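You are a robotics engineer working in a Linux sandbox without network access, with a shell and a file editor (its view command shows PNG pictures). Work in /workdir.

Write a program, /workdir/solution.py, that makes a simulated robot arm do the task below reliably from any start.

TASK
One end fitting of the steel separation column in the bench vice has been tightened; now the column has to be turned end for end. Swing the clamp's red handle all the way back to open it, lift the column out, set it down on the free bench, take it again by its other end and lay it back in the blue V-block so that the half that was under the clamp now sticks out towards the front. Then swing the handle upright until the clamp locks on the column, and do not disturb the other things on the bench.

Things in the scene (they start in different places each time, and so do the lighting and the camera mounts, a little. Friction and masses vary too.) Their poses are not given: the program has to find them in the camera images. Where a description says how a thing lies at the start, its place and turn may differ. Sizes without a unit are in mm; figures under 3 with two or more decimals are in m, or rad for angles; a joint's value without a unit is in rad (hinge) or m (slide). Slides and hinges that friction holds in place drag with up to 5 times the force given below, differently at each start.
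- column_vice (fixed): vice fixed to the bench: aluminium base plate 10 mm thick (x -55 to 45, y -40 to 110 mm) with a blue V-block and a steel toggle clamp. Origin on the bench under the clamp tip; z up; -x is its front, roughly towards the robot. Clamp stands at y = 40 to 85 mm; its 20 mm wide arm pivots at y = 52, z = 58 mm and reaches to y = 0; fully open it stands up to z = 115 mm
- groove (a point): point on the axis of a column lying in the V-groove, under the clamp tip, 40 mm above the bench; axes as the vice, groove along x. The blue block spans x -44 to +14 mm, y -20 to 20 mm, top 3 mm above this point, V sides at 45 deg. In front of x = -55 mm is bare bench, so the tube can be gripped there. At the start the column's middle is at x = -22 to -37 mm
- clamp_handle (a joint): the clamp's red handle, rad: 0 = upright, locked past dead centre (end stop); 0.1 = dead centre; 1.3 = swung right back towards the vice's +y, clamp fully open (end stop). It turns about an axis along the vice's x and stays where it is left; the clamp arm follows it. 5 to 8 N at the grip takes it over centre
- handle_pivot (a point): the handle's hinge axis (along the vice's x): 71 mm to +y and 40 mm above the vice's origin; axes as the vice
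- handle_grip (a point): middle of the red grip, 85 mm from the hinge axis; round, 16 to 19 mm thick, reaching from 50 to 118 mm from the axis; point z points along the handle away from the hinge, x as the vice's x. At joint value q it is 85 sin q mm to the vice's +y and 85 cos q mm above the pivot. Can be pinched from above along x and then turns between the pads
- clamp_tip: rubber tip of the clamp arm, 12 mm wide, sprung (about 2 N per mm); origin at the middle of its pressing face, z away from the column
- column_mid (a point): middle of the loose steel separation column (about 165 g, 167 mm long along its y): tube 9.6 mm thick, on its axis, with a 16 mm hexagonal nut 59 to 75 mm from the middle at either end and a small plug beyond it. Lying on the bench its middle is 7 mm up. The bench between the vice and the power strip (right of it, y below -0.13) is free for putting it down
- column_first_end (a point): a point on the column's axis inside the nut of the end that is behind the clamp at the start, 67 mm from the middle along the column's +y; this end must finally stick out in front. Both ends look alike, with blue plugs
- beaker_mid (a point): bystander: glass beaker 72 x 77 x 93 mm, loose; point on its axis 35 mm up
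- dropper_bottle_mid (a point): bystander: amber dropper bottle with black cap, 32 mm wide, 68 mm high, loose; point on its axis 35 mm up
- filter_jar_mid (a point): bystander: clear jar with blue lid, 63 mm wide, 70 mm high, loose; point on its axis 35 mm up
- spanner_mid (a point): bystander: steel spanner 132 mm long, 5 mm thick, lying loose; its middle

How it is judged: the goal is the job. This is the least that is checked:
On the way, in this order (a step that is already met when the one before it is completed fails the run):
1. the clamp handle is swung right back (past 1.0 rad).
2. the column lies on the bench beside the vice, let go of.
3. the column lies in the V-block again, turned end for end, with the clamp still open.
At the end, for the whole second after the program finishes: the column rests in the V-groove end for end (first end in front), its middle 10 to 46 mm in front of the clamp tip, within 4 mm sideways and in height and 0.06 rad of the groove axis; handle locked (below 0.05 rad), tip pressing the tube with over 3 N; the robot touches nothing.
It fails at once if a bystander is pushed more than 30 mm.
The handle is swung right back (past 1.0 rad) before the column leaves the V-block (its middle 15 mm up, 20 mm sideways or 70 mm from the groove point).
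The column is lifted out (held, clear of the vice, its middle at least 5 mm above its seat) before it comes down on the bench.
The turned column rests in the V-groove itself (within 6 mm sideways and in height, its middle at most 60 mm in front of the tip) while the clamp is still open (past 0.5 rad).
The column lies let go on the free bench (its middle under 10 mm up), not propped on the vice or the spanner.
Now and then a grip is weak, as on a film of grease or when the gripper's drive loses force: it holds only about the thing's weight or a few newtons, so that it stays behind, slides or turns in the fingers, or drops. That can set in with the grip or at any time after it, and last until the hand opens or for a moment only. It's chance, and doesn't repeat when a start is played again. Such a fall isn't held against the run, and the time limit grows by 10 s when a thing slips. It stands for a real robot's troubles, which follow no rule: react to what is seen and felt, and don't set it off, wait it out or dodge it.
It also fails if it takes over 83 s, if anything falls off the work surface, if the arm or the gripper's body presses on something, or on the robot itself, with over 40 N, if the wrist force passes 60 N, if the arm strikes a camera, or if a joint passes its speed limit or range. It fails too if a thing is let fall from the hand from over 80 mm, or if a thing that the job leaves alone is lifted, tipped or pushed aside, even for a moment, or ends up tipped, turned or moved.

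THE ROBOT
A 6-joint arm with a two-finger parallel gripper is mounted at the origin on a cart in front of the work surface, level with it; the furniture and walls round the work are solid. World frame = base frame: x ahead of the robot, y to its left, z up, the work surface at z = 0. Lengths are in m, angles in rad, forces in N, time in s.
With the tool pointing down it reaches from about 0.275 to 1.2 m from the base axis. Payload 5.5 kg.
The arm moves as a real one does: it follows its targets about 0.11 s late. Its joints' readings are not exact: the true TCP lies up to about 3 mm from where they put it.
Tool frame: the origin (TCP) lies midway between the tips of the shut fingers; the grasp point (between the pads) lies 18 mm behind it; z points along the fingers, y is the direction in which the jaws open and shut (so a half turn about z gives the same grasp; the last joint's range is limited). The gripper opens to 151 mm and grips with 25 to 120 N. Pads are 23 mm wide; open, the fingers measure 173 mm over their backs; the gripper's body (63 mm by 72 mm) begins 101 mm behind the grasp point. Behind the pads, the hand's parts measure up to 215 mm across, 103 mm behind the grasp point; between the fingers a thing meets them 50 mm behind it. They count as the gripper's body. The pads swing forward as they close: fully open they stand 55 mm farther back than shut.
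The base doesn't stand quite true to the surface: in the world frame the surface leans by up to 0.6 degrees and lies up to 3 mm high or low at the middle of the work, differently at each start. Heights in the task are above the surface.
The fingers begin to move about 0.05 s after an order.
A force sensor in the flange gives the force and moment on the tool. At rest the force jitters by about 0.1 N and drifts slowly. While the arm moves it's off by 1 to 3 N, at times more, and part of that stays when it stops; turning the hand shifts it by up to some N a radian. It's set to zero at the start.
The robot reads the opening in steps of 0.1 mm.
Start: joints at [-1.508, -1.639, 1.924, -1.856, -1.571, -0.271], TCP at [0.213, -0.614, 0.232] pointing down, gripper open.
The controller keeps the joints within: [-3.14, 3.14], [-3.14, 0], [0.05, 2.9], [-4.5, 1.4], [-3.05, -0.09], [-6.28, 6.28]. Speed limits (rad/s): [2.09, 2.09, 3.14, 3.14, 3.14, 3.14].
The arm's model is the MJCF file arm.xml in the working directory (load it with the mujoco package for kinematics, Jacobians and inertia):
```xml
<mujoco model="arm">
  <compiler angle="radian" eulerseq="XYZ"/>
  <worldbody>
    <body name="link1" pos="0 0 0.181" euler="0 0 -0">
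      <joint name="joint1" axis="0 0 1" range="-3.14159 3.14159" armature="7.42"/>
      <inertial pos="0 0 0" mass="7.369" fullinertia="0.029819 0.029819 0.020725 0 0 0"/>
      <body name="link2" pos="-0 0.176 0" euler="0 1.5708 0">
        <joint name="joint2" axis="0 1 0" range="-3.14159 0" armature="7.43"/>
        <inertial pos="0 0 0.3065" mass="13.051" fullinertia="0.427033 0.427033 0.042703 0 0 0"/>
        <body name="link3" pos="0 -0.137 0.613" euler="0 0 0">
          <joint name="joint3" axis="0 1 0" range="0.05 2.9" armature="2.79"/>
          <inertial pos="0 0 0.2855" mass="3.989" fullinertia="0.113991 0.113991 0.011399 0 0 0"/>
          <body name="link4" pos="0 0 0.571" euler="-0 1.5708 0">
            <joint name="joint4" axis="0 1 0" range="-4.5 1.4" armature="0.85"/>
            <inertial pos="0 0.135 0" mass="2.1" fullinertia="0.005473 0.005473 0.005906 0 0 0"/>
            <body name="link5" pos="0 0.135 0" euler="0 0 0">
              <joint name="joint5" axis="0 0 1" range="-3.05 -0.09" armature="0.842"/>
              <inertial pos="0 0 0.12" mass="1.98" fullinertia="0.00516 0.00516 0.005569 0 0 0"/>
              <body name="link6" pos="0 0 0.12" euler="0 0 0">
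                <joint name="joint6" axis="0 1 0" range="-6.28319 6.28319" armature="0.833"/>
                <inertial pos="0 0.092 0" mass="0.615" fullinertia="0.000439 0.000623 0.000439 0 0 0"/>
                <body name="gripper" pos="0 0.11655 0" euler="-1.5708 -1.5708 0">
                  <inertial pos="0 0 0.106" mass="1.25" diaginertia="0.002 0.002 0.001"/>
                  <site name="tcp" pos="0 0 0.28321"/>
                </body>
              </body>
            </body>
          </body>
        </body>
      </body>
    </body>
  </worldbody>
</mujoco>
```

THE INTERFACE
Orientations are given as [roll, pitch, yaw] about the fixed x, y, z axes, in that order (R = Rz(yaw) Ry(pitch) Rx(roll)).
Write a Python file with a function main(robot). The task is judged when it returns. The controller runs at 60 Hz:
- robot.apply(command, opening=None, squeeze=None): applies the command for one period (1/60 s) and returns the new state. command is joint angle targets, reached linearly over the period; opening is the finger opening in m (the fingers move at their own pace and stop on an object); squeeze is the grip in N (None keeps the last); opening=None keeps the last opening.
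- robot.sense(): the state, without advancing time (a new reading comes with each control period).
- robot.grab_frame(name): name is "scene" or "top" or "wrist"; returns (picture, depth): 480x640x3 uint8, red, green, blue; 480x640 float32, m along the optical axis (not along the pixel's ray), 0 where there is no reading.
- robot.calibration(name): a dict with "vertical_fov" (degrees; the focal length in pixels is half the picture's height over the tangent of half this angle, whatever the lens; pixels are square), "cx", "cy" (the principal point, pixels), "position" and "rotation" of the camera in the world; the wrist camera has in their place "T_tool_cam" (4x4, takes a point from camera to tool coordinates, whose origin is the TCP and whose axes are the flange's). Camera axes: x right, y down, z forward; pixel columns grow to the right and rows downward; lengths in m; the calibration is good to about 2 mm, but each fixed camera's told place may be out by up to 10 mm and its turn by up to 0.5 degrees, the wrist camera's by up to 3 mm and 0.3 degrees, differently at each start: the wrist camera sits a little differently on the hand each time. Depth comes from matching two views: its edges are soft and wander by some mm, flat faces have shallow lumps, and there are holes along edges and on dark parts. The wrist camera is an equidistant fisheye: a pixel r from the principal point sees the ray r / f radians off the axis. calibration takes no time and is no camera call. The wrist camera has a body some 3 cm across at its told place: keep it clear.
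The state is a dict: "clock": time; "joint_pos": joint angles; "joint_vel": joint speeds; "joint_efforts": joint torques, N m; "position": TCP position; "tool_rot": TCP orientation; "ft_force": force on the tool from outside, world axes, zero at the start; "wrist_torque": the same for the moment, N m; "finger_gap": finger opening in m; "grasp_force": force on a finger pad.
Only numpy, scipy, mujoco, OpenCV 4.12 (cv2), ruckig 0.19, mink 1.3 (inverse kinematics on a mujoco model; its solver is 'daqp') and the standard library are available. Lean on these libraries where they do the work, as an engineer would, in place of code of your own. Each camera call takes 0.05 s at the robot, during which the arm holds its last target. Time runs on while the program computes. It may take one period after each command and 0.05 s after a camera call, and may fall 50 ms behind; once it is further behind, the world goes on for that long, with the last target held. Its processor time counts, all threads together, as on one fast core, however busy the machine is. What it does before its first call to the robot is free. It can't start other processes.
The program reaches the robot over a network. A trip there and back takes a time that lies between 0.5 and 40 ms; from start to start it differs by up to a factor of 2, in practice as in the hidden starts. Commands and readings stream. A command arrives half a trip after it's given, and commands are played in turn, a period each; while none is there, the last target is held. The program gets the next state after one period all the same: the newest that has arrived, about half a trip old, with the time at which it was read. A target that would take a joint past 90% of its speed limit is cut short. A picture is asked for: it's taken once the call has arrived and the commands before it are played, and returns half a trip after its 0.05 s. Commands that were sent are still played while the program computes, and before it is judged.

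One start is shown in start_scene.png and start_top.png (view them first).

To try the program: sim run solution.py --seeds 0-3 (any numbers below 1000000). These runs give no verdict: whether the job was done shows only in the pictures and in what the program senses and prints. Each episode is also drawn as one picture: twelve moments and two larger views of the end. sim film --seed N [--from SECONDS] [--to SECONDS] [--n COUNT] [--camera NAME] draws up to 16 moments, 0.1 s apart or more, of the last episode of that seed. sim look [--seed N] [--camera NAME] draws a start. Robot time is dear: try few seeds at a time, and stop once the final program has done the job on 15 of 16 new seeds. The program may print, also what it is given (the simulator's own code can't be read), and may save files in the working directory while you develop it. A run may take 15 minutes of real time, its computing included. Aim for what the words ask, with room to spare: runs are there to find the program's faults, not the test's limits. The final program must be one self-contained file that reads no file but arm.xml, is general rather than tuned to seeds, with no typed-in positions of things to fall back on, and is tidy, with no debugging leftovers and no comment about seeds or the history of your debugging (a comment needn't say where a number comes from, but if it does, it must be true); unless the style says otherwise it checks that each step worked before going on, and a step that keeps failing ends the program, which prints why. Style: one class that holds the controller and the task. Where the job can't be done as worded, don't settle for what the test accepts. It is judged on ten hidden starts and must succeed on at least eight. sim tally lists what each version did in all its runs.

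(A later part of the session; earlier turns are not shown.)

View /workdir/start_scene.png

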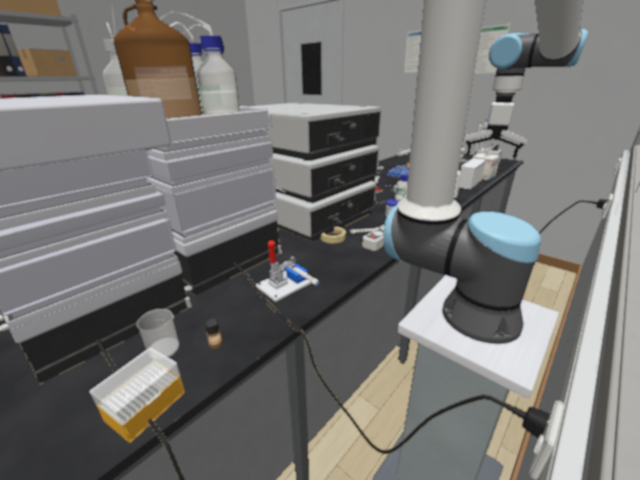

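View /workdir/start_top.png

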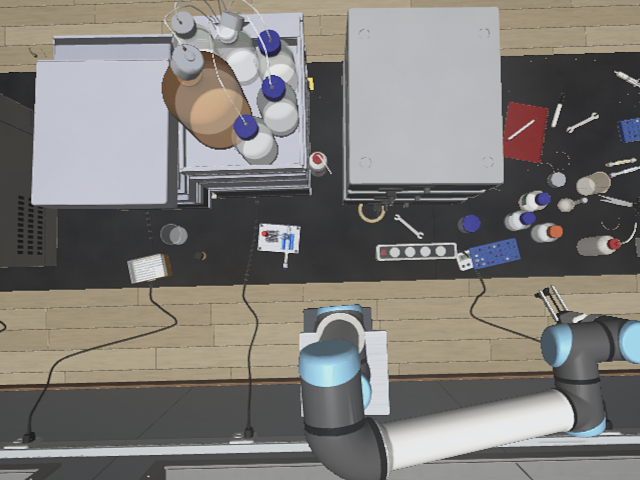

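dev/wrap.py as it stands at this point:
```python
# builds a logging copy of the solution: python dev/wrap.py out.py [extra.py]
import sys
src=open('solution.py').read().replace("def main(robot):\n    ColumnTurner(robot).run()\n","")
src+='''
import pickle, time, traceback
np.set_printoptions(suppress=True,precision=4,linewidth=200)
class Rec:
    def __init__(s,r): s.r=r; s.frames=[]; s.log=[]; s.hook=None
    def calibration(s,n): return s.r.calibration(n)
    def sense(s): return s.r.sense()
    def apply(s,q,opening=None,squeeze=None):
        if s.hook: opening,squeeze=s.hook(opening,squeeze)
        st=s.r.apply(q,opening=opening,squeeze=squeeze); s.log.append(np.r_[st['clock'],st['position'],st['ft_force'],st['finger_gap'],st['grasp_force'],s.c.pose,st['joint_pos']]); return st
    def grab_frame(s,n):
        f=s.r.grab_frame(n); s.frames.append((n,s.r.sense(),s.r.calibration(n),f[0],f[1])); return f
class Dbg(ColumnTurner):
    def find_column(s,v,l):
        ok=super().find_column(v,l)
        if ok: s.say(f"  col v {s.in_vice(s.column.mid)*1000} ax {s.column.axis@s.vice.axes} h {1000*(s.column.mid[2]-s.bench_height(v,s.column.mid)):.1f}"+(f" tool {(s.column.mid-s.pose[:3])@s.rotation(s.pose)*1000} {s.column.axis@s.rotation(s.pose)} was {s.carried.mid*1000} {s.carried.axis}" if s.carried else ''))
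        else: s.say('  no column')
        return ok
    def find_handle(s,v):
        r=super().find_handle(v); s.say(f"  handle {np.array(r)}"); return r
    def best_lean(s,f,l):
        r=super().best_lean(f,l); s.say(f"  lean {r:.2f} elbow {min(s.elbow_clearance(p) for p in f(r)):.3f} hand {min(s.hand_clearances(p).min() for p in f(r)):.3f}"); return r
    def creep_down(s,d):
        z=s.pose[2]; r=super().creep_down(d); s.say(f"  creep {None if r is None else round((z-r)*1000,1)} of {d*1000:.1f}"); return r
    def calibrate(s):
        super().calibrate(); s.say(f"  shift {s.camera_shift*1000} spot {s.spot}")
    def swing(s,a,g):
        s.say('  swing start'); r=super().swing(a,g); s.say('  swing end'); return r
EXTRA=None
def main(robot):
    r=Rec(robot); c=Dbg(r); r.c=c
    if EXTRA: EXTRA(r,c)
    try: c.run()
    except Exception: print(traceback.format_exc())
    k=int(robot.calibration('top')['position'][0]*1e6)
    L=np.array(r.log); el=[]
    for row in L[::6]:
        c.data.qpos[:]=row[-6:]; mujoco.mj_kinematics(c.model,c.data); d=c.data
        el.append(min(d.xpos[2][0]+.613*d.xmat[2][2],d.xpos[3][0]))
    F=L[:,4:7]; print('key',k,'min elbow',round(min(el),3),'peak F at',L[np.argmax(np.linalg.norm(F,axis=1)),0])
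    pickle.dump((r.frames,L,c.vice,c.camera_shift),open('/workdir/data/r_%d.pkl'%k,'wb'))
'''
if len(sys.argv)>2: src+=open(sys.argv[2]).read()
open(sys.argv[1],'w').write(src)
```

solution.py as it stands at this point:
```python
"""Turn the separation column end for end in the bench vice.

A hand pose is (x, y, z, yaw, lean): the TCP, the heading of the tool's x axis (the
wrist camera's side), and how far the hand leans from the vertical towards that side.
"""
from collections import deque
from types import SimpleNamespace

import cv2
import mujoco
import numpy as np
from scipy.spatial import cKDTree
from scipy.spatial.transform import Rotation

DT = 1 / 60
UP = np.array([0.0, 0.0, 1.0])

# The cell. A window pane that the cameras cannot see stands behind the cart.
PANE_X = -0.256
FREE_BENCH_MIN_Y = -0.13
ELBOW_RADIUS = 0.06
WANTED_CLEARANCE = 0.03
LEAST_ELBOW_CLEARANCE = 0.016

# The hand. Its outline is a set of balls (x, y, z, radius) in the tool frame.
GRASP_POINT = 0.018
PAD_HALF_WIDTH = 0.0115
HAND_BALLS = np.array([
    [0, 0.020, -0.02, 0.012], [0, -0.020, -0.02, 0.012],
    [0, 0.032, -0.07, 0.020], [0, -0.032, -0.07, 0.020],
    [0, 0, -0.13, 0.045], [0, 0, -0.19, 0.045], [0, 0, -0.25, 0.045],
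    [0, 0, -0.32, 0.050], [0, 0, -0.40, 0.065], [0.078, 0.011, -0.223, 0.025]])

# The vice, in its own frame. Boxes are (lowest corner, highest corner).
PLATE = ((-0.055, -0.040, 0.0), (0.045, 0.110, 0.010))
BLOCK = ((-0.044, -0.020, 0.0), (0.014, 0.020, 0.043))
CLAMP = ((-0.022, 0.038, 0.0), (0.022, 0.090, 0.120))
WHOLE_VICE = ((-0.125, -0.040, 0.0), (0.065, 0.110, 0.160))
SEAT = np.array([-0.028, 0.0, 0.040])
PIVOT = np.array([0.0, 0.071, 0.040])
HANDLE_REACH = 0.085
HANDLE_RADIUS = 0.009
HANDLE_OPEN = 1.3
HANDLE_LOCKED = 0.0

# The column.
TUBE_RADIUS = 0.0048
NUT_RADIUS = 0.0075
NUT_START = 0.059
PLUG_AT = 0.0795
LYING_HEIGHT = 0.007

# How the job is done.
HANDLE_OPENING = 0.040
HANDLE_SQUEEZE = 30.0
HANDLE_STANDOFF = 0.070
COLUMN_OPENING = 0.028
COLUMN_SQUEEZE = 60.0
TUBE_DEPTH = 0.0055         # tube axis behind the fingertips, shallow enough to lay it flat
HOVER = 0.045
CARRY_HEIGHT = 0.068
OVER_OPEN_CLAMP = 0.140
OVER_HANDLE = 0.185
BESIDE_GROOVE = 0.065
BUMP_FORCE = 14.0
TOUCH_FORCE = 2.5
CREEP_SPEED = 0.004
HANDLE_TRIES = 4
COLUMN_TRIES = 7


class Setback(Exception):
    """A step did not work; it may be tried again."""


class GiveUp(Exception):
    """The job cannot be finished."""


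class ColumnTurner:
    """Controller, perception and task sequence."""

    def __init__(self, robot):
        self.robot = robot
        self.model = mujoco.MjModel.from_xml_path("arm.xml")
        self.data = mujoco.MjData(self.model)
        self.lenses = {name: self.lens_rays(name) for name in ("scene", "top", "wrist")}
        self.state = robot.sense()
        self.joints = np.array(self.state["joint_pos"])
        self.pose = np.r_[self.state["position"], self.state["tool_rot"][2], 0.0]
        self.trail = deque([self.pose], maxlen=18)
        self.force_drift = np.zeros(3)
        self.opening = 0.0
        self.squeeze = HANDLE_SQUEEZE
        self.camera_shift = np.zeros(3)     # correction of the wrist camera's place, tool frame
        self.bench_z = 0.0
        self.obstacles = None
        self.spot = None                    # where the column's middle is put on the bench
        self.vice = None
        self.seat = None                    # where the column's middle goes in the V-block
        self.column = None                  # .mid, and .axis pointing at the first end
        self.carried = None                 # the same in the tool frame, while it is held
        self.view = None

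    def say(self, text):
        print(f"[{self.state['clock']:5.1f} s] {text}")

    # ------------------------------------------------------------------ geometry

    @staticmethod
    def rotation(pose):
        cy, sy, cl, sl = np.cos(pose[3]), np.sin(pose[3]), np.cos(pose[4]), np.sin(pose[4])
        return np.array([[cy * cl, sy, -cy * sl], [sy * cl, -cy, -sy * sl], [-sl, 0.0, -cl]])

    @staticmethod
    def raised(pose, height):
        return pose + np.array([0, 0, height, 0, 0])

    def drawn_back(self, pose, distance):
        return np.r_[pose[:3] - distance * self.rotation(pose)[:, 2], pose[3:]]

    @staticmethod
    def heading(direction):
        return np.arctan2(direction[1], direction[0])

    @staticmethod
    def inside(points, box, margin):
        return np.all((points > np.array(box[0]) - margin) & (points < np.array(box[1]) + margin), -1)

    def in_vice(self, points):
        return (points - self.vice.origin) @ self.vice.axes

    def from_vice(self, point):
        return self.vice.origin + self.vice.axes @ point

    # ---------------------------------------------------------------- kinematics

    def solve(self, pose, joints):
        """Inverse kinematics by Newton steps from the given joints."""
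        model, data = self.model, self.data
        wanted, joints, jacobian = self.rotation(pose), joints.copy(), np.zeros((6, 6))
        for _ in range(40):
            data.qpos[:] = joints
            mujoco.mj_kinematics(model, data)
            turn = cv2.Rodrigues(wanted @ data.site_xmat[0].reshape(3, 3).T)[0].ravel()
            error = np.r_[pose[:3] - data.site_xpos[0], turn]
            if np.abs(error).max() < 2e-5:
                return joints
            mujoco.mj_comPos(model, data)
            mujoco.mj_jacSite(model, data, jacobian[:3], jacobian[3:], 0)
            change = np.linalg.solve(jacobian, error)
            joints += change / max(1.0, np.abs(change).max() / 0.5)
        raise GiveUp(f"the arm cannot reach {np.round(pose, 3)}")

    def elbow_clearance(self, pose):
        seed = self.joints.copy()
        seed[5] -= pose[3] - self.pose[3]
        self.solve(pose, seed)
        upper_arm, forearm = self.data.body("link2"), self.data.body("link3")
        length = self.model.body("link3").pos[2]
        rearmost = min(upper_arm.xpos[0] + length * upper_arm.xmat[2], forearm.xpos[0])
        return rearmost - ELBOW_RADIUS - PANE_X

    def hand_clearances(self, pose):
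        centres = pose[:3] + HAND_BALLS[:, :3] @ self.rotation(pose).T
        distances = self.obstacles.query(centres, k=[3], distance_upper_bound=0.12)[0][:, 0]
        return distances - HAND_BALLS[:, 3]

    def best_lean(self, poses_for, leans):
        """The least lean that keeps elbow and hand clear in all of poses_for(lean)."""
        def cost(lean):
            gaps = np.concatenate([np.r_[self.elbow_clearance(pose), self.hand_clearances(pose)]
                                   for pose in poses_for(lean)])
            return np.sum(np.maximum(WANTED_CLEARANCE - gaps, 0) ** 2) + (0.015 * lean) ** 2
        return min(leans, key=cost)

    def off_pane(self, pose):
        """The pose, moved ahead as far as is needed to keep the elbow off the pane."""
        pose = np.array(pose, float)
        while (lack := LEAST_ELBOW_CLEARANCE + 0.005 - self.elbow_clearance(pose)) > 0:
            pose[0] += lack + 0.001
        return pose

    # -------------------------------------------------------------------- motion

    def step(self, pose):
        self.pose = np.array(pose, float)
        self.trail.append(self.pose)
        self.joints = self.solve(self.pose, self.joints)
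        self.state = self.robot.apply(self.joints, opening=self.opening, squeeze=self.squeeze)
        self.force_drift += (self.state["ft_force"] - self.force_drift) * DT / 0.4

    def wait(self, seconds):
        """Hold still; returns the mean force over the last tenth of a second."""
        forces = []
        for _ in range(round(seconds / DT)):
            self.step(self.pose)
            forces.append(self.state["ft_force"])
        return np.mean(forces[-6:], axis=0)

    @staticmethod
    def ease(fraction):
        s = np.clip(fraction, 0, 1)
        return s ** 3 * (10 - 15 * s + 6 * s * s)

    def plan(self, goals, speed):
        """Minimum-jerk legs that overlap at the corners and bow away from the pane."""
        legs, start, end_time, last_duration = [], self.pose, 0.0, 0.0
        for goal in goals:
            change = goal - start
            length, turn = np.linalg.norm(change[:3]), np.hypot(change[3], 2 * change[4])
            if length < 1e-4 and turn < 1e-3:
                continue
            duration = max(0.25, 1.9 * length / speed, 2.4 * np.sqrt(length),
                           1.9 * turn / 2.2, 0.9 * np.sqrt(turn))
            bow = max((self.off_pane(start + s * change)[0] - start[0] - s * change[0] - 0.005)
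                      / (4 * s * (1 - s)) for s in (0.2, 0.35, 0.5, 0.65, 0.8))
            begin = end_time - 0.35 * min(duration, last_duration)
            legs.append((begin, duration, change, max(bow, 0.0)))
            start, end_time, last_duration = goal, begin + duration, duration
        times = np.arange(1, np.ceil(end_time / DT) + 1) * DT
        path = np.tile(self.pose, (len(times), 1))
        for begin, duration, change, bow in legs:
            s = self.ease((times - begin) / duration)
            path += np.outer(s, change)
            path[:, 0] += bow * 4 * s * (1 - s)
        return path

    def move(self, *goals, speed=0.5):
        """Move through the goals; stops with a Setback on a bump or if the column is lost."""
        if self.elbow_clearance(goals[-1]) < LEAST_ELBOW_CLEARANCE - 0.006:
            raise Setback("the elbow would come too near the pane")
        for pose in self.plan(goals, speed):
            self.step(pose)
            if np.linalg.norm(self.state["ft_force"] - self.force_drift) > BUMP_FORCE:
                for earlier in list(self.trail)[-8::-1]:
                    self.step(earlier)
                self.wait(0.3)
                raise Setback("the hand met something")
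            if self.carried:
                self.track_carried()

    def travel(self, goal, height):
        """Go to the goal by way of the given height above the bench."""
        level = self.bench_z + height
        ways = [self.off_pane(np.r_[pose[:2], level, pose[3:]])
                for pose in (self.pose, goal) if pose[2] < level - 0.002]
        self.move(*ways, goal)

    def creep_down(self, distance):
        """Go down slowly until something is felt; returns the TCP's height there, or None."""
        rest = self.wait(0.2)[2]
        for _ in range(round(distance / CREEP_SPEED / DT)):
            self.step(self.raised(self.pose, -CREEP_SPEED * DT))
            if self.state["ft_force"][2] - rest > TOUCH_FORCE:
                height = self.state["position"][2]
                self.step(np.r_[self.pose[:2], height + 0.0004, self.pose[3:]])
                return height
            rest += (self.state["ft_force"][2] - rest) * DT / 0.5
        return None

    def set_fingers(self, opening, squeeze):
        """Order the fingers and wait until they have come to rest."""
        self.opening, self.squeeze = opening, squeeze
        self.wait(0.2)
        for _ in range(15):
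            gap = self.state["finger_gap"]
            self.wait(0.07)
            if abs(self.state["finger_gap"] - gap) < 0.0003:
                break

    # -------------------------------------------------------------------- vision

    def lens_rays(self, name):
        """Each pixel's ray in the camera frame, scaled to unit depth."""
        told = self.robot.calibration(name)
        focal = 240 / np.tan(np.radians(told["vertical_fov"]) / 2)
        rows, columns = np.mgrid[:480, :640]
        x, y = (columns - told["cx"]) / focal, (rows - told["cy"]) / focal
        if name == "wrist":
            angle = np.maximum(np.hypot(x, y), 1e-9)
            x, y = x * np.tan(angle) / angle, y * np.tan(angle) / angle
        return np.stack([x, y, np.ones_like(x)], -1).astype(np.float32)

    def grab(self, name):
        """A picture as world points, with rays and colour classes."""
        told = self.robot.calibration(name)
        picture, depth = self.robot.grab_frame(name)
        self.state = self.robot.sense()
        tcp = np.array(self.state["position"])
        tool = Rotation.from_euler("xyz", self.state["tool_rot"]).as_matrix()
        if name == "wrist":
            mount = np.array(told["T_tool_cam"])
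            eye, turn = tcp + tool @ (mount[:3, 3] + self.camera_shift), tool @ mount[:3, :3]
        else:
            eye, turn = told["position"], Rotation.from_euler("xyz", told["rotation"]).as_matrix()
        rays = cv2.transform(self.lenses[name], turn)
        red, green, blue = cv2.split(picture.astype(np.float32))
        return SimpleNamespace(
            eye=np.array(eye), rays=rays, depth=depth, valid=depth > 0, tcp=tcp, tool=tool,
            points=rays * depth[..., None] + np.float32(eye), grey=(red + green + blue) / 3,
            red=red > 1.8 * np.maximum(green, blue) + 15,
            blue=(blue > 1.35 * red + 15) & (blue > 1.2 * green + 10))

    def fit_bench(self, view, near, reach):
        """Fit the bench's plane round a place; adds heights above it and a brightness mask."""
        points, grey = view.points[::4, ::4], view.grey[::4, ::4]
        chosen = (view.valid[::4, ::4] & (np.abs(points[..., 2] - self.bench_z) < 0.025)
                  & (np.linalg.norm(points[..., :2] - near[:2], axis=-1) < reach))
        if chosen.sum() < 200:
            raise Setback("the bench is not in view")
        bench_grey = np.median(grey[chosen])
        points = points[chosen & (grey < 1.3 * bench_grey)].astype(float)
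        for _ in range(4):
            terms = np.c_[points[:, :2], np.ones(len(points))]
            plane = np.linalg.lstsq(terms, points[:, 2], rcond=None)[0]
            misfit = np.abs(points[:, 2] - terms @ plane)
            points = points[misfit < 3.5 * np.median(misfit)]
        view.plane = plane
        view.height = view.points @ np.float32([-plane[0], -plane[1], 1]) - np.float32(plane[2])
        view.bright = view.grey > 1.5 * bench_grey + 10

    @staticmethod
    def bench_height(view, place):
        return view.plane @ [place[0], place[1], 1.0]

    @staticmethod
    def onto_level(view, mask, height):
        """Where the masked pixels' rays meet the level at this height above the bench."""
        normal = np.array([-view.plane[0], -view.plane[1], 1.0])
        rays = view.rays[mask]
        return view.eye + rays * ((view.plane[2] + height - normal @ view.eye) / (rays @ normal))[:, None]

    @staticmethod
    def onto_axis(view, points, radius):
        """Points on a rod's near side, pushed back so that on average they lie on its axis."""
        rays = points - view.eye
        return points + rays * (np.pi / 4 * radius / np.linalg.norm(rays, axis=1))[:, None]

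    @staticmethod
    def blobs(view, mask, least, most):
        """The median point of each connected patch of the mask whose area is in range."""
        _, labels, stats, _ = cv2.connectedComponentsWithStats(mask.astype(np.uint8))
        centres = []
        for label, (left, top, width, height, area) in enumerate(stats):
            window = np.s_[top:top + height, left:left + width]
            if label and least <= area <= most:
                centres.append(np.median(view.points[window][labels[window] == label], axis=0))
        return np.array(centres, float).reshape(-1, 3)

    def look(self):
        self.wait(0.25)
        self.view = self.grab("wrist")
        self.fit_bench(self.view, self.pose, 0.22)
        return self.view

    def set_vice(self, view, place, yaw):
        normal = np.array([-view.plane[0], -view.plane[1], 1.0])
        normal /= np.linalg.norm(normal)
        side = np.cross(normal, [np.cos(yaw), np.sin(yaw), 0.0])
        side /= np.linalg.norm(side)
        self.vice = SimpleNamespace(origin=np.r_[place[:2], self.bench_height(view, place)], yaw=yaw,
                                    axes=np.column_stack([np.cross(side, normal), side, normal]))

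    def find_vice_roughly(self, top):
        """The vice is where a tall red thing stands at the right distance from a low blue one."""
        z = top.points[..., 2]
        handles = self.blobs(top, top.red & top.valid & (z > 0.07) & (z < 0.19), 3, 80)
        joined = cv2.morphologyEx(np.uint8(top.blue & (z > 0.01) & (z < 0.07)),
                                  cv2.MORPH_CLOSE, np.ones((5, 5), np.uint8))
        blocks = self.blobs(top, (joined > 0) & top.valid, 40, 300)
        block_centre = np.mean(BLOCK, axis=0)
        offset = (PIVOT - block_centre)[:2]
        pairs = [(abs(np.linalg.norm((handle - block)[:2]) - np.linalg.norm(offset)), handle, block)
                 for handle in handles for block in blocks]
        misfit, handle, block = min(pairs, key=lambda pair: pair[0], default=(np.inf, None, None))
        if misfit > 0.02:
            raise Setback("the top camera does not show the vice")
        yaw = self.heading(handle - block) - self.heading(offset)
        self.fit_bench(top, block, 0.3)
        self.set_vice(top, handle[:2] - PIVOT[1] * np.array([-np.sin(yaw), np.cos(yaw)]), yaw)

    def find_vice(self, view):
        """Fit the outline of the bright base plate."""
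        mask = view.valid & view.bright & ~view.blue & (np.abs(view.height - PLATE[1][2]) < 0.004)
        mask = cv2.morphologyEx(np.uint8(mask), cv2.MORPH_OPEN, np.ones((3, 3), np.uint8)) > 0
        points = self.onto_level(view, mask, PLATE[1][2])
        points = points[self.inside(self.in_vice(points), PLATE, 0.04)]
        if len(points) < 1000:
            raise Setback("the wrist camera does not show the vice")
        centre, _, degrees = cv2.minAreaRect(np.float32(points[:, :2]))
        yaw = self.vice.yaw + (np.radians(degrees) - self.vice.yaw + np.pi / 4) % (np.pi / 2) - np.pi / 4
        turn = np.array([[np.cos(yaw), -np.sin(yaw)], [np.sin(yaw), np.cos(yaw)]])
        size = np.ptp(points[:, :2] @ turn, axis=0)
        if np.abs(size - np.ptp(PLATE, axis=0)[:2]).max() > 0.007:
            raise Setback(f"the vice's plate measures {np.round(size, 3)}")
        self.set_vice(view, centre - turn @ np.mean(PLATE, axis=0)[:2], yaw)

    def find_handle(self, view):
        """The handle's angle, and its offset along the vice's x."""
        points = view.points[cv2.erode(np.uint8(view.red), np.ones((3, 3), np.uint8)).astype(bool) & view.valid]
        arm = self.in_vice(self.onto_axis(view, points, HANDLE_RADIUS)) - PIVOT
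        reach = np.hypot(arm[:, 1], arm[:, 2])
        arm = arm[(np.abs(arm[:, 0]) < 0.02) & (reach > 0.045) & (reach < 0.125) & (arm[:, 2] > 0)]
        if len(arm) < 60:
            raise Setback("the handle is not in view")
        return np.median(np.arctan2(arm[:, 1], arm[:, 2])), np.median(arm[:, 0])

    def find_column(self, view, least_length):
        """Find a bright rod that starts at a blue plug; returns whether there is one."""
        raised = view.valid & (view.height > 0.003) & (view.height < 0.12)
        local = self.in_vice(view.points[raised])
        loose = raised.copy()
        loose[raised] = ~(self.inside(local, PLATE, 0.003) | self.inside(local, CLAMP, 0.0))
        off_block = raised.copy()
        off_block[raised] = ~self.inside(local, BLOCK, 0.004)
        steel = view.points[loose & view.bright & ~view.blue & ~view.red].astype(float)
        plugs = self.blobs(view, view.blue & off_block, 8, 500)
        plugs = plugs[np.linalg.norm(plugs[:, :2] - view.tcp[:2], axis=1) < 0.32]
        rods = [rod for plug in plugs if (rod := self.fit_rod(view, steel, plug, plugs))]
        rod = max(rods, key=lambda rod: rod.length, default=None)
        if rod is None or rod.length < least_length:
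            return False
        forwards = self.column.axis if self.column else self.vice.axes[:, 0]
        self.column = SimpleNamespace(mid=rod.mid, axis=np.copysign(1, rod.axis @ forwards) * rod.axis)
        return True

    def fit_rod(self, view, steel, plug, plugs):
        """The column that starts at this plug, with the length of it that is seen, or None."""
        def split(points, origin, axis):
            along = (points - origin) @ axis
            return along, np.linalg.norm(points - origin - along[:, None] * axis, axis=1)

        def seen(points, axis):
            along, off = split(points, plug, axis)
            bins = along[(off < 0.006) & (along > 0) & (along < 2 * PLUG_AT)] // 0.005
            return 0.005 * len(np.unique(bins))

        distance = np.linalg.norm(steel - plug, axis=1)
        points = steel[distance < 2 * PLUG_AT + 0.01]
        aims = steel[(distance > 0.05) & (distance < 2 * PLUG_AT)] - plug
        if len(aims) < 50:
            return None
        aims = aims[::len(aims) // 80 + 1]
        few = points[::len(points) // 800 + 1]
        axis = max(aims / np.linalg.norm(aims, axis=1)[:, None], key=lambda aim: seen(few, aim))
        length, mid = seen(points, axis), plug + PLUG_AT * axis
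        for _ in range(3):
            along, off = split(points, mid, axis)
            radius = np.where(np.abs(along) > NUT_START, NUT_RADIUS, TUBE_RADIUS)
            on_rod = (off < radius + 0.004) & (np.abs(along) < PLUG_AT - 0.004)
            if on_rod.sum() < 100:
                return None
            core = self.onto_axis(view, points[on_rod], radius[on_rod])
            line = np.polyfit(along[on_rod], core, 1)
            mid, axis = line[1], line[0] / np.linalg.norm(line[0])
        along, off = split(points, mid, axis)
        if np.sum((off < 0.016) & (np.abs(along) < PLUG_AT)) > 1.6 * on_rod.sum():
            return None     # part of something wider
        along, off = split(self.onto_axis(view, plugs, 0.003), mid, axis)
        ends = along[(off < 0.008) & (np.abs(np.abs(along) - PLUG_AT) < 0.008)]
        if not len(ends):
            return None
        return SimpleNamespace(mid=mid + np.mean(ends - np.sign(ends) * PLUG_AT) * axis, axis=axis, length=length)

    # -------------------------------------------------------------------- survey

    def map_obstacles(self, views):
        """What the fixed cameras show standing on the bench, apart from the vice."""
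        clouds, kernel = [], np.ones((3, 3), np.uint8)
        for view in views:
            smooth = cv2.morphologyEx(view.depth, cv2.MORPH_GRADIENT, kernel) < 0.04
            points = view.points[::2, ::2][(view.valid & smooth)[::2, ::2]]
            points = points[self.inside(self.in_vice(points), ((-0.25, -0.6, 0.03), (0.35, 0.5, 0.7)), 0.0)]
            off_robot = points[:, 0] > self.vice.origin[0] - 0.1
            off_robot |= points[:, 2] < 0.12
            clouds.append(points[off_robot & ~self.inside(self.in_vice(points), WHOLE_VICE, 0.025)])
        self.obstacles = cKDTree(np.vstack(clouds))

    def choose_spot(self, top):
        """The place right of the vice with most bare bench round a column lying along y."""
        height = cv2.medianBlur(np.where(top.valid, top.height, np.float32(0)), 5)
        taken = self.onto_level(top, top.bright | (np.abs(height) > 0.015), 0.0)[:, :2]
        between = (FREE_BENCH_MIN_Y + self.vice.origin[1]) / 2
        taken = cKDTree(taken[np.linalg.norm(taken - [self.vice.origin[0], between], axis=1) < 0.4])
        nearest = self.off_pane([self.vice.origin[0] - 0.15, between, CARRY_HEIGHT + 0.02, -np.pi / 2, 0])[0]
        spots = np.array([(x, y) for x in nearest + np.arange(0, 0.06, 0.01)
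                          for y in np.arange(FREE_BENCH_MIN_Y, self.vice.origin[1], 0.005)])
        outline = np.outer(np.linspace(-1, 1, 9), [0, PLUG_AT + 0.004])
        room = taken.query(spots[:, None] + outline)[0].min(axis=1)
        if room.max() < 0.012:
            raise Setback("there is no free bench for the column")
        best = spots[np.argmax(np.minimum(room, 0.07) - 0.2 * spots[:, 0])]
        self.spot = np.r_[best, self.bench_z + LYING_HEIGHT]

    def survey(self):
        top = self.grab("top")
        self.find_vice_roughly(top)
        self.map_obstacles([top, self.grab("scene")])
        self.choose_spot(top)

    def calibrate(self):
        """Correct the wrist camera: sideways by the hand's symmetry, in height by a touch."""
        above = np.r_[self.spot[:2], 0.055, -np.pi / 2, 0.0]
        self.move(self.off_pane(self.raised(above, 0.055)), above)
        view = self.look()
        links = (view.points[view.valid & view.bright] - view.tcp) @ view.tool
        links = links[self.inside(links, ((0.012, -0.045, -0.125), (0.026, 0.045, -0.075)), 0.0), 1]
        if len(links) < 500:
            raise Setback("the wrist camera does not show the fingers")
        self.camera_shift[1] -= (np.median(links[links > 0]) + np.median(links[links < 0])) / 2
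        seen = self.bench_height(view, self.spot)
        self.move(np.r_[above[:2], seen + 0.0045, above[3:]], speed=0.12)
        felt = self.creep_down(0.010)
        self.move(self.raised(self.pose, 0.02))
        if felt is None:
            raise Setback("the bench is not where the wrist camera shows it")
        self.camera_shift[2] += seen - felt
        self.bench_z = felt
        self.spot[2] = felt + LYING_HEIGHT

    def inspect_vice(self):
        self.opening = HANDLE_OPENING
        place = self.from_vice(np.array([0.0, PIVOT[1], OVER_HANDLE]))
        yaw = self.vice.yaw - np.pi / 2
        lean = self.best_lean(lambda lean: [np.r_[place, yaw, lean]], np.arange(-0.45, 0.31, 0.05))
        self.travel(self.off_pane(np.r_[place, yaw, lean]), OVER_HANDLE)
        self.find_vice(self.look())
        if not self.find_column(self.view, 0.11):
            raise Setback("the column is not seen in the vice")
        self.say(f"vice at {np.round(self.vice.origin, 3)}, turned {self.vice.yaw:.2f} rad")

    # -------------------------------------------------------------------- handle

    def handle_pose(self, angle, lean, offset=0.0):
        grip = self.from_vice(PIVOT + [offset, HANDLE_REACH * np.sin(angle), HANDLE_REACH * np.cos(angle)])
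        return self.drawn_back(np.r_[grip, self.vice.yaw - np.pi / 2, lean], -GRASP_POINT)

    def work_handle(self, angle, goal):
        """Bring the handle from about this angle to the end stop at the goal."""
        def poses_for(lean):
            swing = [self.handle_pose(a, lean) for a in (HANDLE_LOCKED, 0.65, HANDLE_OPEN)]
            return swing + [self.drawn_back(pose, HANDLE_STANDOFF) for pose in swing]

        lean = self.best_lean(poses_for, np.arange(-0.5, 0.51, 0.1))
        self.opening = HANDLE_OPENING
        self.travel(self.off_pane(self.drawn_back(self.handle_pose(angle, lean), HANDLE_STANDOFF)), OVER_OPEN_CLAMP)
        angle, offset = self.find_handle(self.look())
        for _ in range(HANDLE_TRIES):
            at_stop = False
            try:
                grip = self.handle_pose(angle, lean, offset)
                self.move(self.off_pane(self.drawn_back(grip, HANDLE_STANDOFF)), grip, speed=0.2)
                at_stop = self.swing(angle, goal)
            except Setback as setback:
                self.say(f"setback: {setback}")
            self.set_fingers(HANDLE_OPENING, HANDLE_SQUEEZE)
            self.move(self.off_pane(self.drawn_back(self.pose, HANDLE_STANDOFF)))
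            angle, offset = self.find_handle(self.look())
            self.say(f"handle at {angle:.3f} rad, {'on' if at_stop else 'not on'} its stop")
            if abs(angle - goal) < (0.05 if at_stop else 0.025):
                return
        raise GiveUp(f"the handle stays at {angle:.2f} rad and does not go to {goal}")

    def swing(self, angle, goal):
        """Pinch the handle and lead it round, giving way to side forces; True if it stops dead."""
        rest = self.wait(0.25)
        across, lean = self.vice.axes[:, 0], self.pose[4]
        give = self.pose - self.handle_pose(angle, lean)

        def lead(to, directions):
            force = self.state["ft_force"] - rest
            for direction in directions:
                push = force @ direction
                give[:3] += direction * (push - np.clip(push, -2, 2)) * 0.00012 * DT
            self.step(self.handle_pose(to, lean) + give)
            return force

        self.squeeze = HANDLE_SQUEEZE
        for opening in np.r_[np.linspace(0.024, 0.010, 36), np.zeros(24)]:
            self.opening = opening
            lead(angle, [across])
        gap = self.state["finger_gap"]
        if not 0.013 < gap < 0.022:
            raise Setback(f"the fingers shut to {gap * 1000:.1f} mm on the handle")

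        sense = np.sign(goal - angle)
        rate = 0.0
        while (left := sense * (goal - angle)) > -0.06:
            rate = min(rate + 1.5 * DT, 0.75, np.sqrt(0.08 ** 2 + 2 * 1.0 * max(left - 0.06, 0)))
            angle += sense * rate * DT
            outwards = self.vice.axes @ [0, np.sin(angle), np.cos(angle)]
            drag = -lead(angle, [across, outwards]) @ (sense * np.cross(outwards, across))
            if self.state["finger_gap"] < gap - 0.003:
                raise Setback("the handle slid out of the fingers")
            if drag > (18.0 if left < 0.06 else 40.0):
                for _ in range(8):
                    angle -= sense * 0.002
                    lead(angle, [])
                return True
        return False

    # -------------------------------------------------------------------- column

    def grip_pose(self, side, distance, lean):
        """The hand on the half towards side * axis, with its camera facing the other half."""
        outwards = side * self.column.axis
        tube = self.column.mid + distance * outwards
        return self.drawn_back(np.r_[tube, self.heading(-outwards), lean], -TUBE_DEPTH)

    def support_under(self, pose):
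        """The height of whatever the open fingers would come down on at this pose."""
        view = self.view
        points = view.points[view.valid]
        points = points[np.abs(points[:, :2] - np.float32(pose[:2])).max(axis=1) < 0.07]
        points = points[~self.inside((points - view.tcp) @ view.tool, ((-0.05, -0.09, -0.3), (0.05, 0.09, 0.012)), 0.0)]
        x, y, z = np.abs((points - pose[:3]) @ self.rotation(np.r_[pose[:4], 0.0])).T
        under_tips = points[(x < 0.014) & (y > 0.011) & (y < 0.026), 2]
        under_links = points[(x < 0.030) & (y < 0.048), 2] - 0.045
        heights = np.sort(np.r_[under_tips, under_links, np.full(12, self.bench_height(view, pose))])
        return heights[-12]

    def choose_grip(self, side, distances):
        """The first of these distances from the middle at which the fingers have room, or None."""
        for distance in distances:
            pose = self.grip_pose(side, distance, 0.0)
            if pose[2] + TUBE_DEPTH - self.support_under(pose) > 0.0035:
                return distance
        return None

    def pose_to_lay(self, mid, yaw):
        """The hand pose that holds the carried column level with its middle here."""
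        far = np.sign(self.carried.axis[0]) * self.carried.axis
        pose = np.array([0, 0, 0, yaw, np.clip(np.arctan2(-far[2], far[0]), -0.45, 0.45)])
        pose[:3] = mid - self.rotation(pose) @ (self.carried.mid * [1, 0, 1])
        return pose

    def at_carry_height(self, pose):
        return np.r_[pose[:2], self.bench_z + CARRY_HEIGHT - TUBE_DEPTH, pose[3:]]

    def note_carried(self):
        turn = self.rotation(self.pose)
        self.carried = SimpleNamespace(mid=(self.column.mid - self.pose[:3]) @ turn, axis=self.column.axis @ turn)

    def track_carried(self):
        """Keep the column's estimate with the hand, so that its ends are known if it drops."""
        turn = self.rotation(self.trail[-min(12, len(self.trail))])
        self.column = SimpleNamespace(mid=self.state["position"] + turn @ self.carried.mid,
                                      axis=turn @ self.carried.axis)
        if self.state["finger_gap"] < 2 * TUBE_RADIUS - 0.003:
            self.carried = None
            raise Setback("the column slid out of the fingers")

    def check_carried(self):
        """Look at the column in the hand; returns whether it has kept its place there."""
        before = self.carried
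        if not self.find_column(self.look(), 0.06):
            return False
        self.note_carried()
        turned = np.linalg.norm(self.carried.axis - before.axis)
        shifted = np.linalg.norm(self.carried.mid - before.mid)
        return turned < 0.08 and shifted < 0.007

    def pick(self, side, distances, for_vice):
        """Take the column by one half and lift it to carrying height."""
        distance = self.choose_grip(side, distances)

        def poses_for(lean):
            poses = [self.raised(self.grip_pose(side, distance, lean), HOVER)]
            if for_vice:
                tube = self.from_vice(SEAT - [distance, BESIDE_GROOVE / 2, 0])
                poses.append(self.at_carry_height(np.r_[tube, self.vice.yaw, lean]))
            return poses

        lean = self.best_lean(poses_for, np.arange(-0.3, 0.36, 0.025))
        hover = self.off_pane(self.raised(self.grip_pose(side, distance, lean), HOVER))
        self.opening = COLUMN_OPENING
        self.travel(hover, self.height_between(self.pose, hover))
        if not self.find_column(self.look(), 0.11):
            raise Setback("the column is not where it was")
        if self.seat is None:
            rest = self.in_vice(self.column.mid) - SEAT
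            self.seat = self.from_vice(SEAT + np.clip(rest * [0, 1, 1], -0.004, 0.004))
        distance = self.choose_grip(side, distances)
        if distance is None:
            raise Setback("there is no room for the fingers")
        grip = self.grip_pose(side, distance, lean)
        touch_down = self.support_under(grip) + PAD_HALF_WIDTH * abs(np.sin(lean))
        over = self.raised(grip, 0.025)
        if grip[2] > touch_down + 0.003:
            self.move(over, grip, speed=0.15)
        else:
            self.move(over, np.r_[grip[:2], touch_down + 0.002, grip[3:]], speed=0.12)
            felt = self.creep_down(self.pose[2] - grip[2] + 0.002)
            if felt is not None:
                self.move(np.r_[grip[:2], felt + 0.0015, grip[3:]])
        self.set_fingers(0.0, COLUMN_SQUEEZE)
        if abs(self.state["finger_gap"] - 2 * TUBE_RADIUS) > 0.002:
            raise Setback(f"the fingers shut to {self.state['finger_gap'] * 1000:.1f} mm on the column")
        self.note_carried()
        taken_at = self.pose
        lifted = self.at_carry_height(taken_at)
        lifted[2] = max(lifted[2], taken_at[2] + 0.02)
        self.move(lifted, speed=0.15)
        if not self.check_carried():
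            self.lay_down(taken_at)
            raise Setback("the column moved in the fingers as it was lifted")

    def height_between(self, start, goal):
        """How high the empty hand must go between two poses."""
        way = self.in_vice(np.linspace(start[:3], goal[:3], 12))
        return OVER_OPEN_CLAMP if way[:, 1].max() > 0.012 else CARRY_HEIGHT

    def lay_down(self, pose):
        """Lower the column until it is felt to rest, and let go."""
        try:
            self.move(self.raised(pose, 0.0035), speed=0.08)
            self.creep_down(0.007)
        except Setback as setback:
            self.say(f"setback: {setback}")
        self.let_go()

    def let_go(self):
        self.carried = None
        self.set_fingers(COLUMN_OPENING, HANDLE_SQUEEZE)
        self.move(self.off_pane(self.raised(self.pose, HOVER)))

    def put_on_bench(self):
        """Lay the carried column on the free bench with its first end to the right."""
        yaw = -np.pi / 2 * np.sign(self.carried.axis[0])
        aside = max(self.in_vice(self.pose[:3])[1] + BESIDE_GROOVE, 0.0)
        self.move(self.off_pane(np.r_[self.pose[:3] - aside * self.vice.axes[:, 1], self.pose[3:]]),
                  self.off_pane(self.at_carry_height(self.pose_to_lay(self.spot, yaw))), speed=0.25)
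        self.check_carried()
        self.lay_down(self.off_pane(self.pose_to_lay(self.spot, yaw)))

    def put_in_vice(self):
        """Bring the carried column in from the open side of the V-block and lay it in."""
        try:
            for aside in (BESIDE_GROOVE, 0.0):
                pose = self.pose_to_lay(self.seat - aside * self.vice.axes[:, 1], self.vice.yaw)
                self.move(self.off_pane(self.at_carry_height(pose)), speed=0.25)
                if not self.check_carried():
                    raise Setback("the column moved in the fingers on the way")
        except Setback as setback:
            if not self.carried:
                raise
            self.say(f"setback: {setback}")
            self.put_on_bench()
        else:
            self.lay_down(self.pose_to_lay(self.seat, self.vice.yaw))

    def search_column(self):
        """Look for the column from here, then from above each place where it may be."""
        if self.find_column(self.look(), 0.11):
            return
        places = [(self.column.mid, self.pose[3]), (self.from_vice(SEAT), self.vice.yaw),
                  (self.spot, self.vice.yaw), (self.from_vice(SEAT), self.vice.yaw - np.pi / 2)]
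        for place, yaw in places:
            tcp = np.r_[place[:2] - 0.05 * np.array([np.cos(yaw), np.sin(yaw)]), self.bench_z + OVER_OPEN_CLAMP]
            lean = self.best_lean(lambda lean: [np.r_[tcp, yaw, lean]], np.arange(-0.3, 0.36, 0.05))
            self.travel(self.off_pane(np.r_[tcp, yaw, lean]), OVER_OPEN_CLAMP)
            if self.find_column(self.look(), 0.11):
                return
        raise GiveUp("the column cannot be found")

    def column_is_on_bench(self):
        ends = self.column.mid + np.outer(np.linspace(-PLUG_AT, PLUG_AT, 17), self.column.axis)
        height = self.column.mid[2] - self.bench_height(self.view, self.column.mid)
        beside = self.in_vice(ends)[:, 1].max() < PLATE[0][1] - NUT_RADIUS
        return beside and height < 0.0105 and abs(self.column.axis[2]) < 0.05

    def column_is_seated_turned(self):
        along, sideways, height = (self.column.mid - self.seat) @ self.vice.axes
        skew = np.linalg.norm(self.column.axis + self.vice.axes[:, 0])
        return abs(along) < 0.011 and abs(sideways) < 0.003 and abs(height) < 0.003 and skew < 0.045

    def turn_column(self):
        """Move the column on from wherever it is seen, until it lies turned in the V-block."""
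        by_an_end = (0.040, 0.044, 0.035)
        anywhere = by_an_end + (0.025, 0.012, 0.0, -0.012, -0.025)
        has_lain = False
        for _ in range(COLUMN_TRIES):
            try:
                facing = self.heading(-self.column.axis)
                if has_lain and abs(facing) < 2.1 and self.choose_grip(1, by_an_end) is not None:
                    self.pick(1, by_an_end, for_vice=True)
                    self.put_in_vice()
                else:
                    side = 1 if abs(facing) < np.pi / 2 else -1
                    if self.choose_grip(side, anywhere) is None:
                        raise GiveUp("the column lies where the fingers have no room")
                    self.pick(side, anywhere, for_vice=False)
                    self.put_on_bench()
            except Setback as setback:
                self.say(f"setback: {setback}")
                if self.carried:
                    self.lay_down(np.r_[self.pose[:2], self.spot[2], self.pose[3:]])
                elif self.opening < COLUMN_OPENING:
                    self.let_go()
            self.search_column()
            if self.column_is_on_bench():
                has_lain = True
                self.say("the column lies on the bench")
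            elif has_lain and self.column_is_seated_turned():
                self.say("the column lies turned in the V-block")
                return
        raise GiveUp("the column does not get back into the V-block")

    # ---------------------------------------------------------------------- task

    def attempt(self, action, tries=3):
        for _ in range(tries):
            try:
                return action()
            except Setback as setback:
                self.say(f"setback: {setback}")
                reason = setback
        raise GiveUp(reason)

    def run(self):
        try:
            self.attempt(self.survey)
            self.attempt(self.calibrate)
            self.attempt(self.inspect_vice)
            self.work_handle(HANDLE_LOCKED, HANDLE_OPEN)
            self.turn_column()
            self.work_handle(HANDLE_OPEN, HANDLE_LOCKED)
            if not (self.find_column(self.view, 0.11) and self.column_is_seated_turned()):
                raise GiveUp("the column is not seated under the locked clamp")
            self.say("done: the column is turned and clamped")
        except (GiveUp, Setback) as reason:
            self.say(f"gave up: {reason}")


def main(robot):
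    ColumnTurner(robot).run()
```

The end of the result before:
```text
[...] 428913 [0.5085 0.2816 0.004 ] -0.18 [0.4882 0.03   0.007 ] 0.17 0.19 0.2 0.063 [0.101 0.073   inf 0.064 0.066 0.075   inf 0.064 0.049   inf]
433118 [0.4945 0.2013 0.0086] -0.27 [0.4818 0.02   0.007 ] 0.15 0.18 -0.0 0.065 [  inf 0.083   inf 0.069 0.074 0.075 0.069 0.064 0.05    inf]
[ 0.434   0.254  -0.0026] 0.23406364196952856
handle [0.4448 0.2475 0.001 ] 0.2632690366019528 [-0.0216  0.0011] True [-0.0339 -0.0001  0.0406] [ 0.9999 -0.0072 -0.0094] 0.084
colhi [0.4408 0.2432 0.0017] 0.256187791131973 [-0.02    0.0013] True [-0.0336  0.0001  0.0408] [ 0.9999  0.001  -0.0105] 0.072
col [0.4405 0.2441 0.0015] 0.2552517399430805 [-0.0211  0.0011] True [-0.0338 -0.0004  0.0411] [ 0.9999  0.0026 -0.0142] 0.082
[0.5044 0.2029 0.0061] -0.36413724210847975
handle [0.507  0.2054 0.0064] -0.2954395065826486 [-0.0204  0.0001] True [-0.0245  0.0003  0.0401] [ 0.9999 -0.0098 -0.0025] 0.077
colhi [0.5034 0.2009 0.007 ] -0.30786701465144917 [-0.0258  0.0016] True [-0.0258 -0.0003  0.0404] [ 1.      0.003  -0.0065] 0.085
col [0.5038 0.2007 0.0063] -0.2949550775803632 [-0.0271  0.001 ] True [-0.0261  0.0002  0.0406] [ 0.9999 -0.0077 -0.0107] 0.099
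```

```bash
cd /workdir; python - <<'E'
s=open('solution.py').read()
def rep(a,b):
    global s
    assert s.count(a)==1,(s.count(a),a); s=s.replace(a,b)
rep("pose[0] += lack + 0.001","pose[0] += 0.6 * lack + 0.001")
rep('''    def handle_pose(self, angle, lean, offset=0.0):
        grip = self.from_vice(PIVOT + [offset, HANDLE_REACH * np.sin(angle), HANDLE_REACH * np.cos(angle)])
''','''    def handle_pose(self, angle, leans, offset=0.0):
        """The hand on the grip; leans are its leans with the handle locked and open."""
        grip = self.from_vice(PIVOT + [offset, HANDLE_REACH * np.sin(angle), HANDLE_REACH * np.cos(angle)])
        lean = leans[0] + (leans[1] - leans[0]) * angle / HANDLE_OPEN
''')
rep('''        def poses_for(lean):
            swing = [self.handle_pose(a, lean) for a in (HANDLE_LOCKED, 0.65, HANDLE_OPEN)]
            return swing + [self.drawn_back(pose, HANDLE_STANDOFF) for pose in swing]

        lean = self.best_lean(poses_for, np.arange(-0.5, 0.51, 0.1))
''','''        def lean_at(stop):
            def poses_for(lean):
                grip = self.handle_pose(stop, (lean, lean))
                return grip, self.drawn_back(grip, HANDLE_STANDOFF)
            return self.best_lean(poses_for, np.arange(-0.5, 0.51, 0.05))

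        leans = lean_at(HANDLE_LOCKED), lean_at(HANDLE_OPEN)
''')
rep("self.drawn_back(self.handle_pose(angle, lean), HANDLE_STANDOFF)), OVER","self.drawn_back(self.handle_pose(angle, leans), HANDLE_STANDOFF)), OVER")
rep("self.handle_pose(angle, lean, offset)","self.handle_pose(angle, leans, offset)")
rep("self.swing(angle, goal)","self.swing(angle, goal, leans)")
rep("def swing(self, angle, goal):","def swing(self, angle, goal, leans):")
rep("across, lean = self.vice.axes[:, 0], self.pose[4]","across = self.vice.axes[:, 0]")
rep("self.pose - self.handle_pose(angle, lean)","self.pose - self.handle_pose(angle, leans)")
rep("self.handle_pose(to, lean)","self.handle_pose(to, leans)")
rep('''        if not self.find_column(self.look(), 0.11):
            raise Setback("the column is not where it was")
        if self.seat is None:
            rest = self.in_vice(self.column.mid) - SEAT
            self.seat = self.from_vice(SEAT + np.clip(rest * [0, 1, 1], -0.004, 0.004))
''','''        self.look()
        if self.seat is None:
            self.find_vice(self.view)
        if not self.find_column(self.view, 0.11):
            raise Setback("the column is not where it was")
        if self.seat is None:
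            self.seat = self.from_vice(np.r_[SEAT[0], self.in_vice(self.column.mid)[1:]])
''')
rep('''            self.turn_column()
''','''            vice_for_handle = self.vice
            self.turn_column()
            self.vice = vice_for_handle
''')
open('solution.py','w').write(s)
s=open('dev/wrap.py').read()
rep("def swing(s,a,g):","def find_vice(s,v):\n        super().find_vice(v); l=(v.points[v.valid&v.bright]-v.tcp)@v.tool; l=l[s.inside(l,((0.012,-.06,-.125),(.026,.06,-.075)),0)]; s.say(f'  vice {s.vice.origin*1000} {s.vice.yaw:.3f} linkx {np.median(l[:,0])*1000:.2f}')\n    def swing(s,a,g,l):")
rep("super().swing(a,g)","super().swing(a,g,l)")
open('dev/wrap.py','w').write(s)
E
python dev/wrap.py dev/t.py; sim run dev/t.py --seeds 0
```

```text
seed 0: ran (28.61 s, 0.41 s of it while the program computed)
  peaks (forces smoothed over 0.04 s; joint_speed as a share of its limit): {'wrist_N': 25.69, 'joint_speed': 0.76}
  printed:
    [  6.0 s]   creep 5.7 of 10.0
    [  6.3 s]   shift [ 0.     -1.7803  1.2095] spot [0.4583 0.025  0.0105]
    [  6.3 s]   lean -0.00 elbow 0.079 hand 0.071
    [  8.5 s]   vice [508.51   204.7687   5.4842] -0.301 linkx 17.98
    [  8.5 s]   col v [-24.317    0.0088  40.1633] ax [ 1.     -0.0049 -0.0036] h 40.2
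    [  8.5 s] vice at [0.509 0.205 0.005], turned -0.30 rad
    [  8.5 s]   lean -0.00 elbow 0.082 hand 0.072
    [  8.5 s]   lean -0.00 elbow 0.154 hand 0.031
    [  9.1 s]   handle [-0.0306 -0.0003]
    [  9.9 s]   swing start
    [ 14.9 s]   swing end
    [ 16.2 s]   handle [ 1.1605 -0.0017]
    [ 16.2 s] handle at 1.161 rad, not on its stop
    [ 17.1 s]   swing start
    [ 20.0 s]   swing end
    [ 21.3 s]   handle [ 1.2937 -0.0014]
    [ 21.3 s] handle at 1.294 rad, on its stop
    [ 21.3 s]   lean 0.00 elbow 0.036 hand inf
    [ 23.6 s]   vice [503.0297 203.1347   4.9325] -0.303 linkx 17.95
    [ 23.6 s]   col v [-24.8576   0.2325  40.4743] ax [ 1.      0.004  -0.0051] h 40.5
    [ 25.6 s]   creep None of 4.9
    [ 26.0 s] setback: the fingers shut to 3.9 mm on the column
    [ 27.1 s]   col v [-24.8775   0.0521  40.4728] ax [ 1.      0.0001 -0.0041] h 40.5
    [ 27.1 s] gave up: the column lies where the fingers have no room
    key 421363 min elbow -0.187 peak F at 19.9167
seed 0 drawn, picture: /workdir/pics/film_49_0.png
1 run
```

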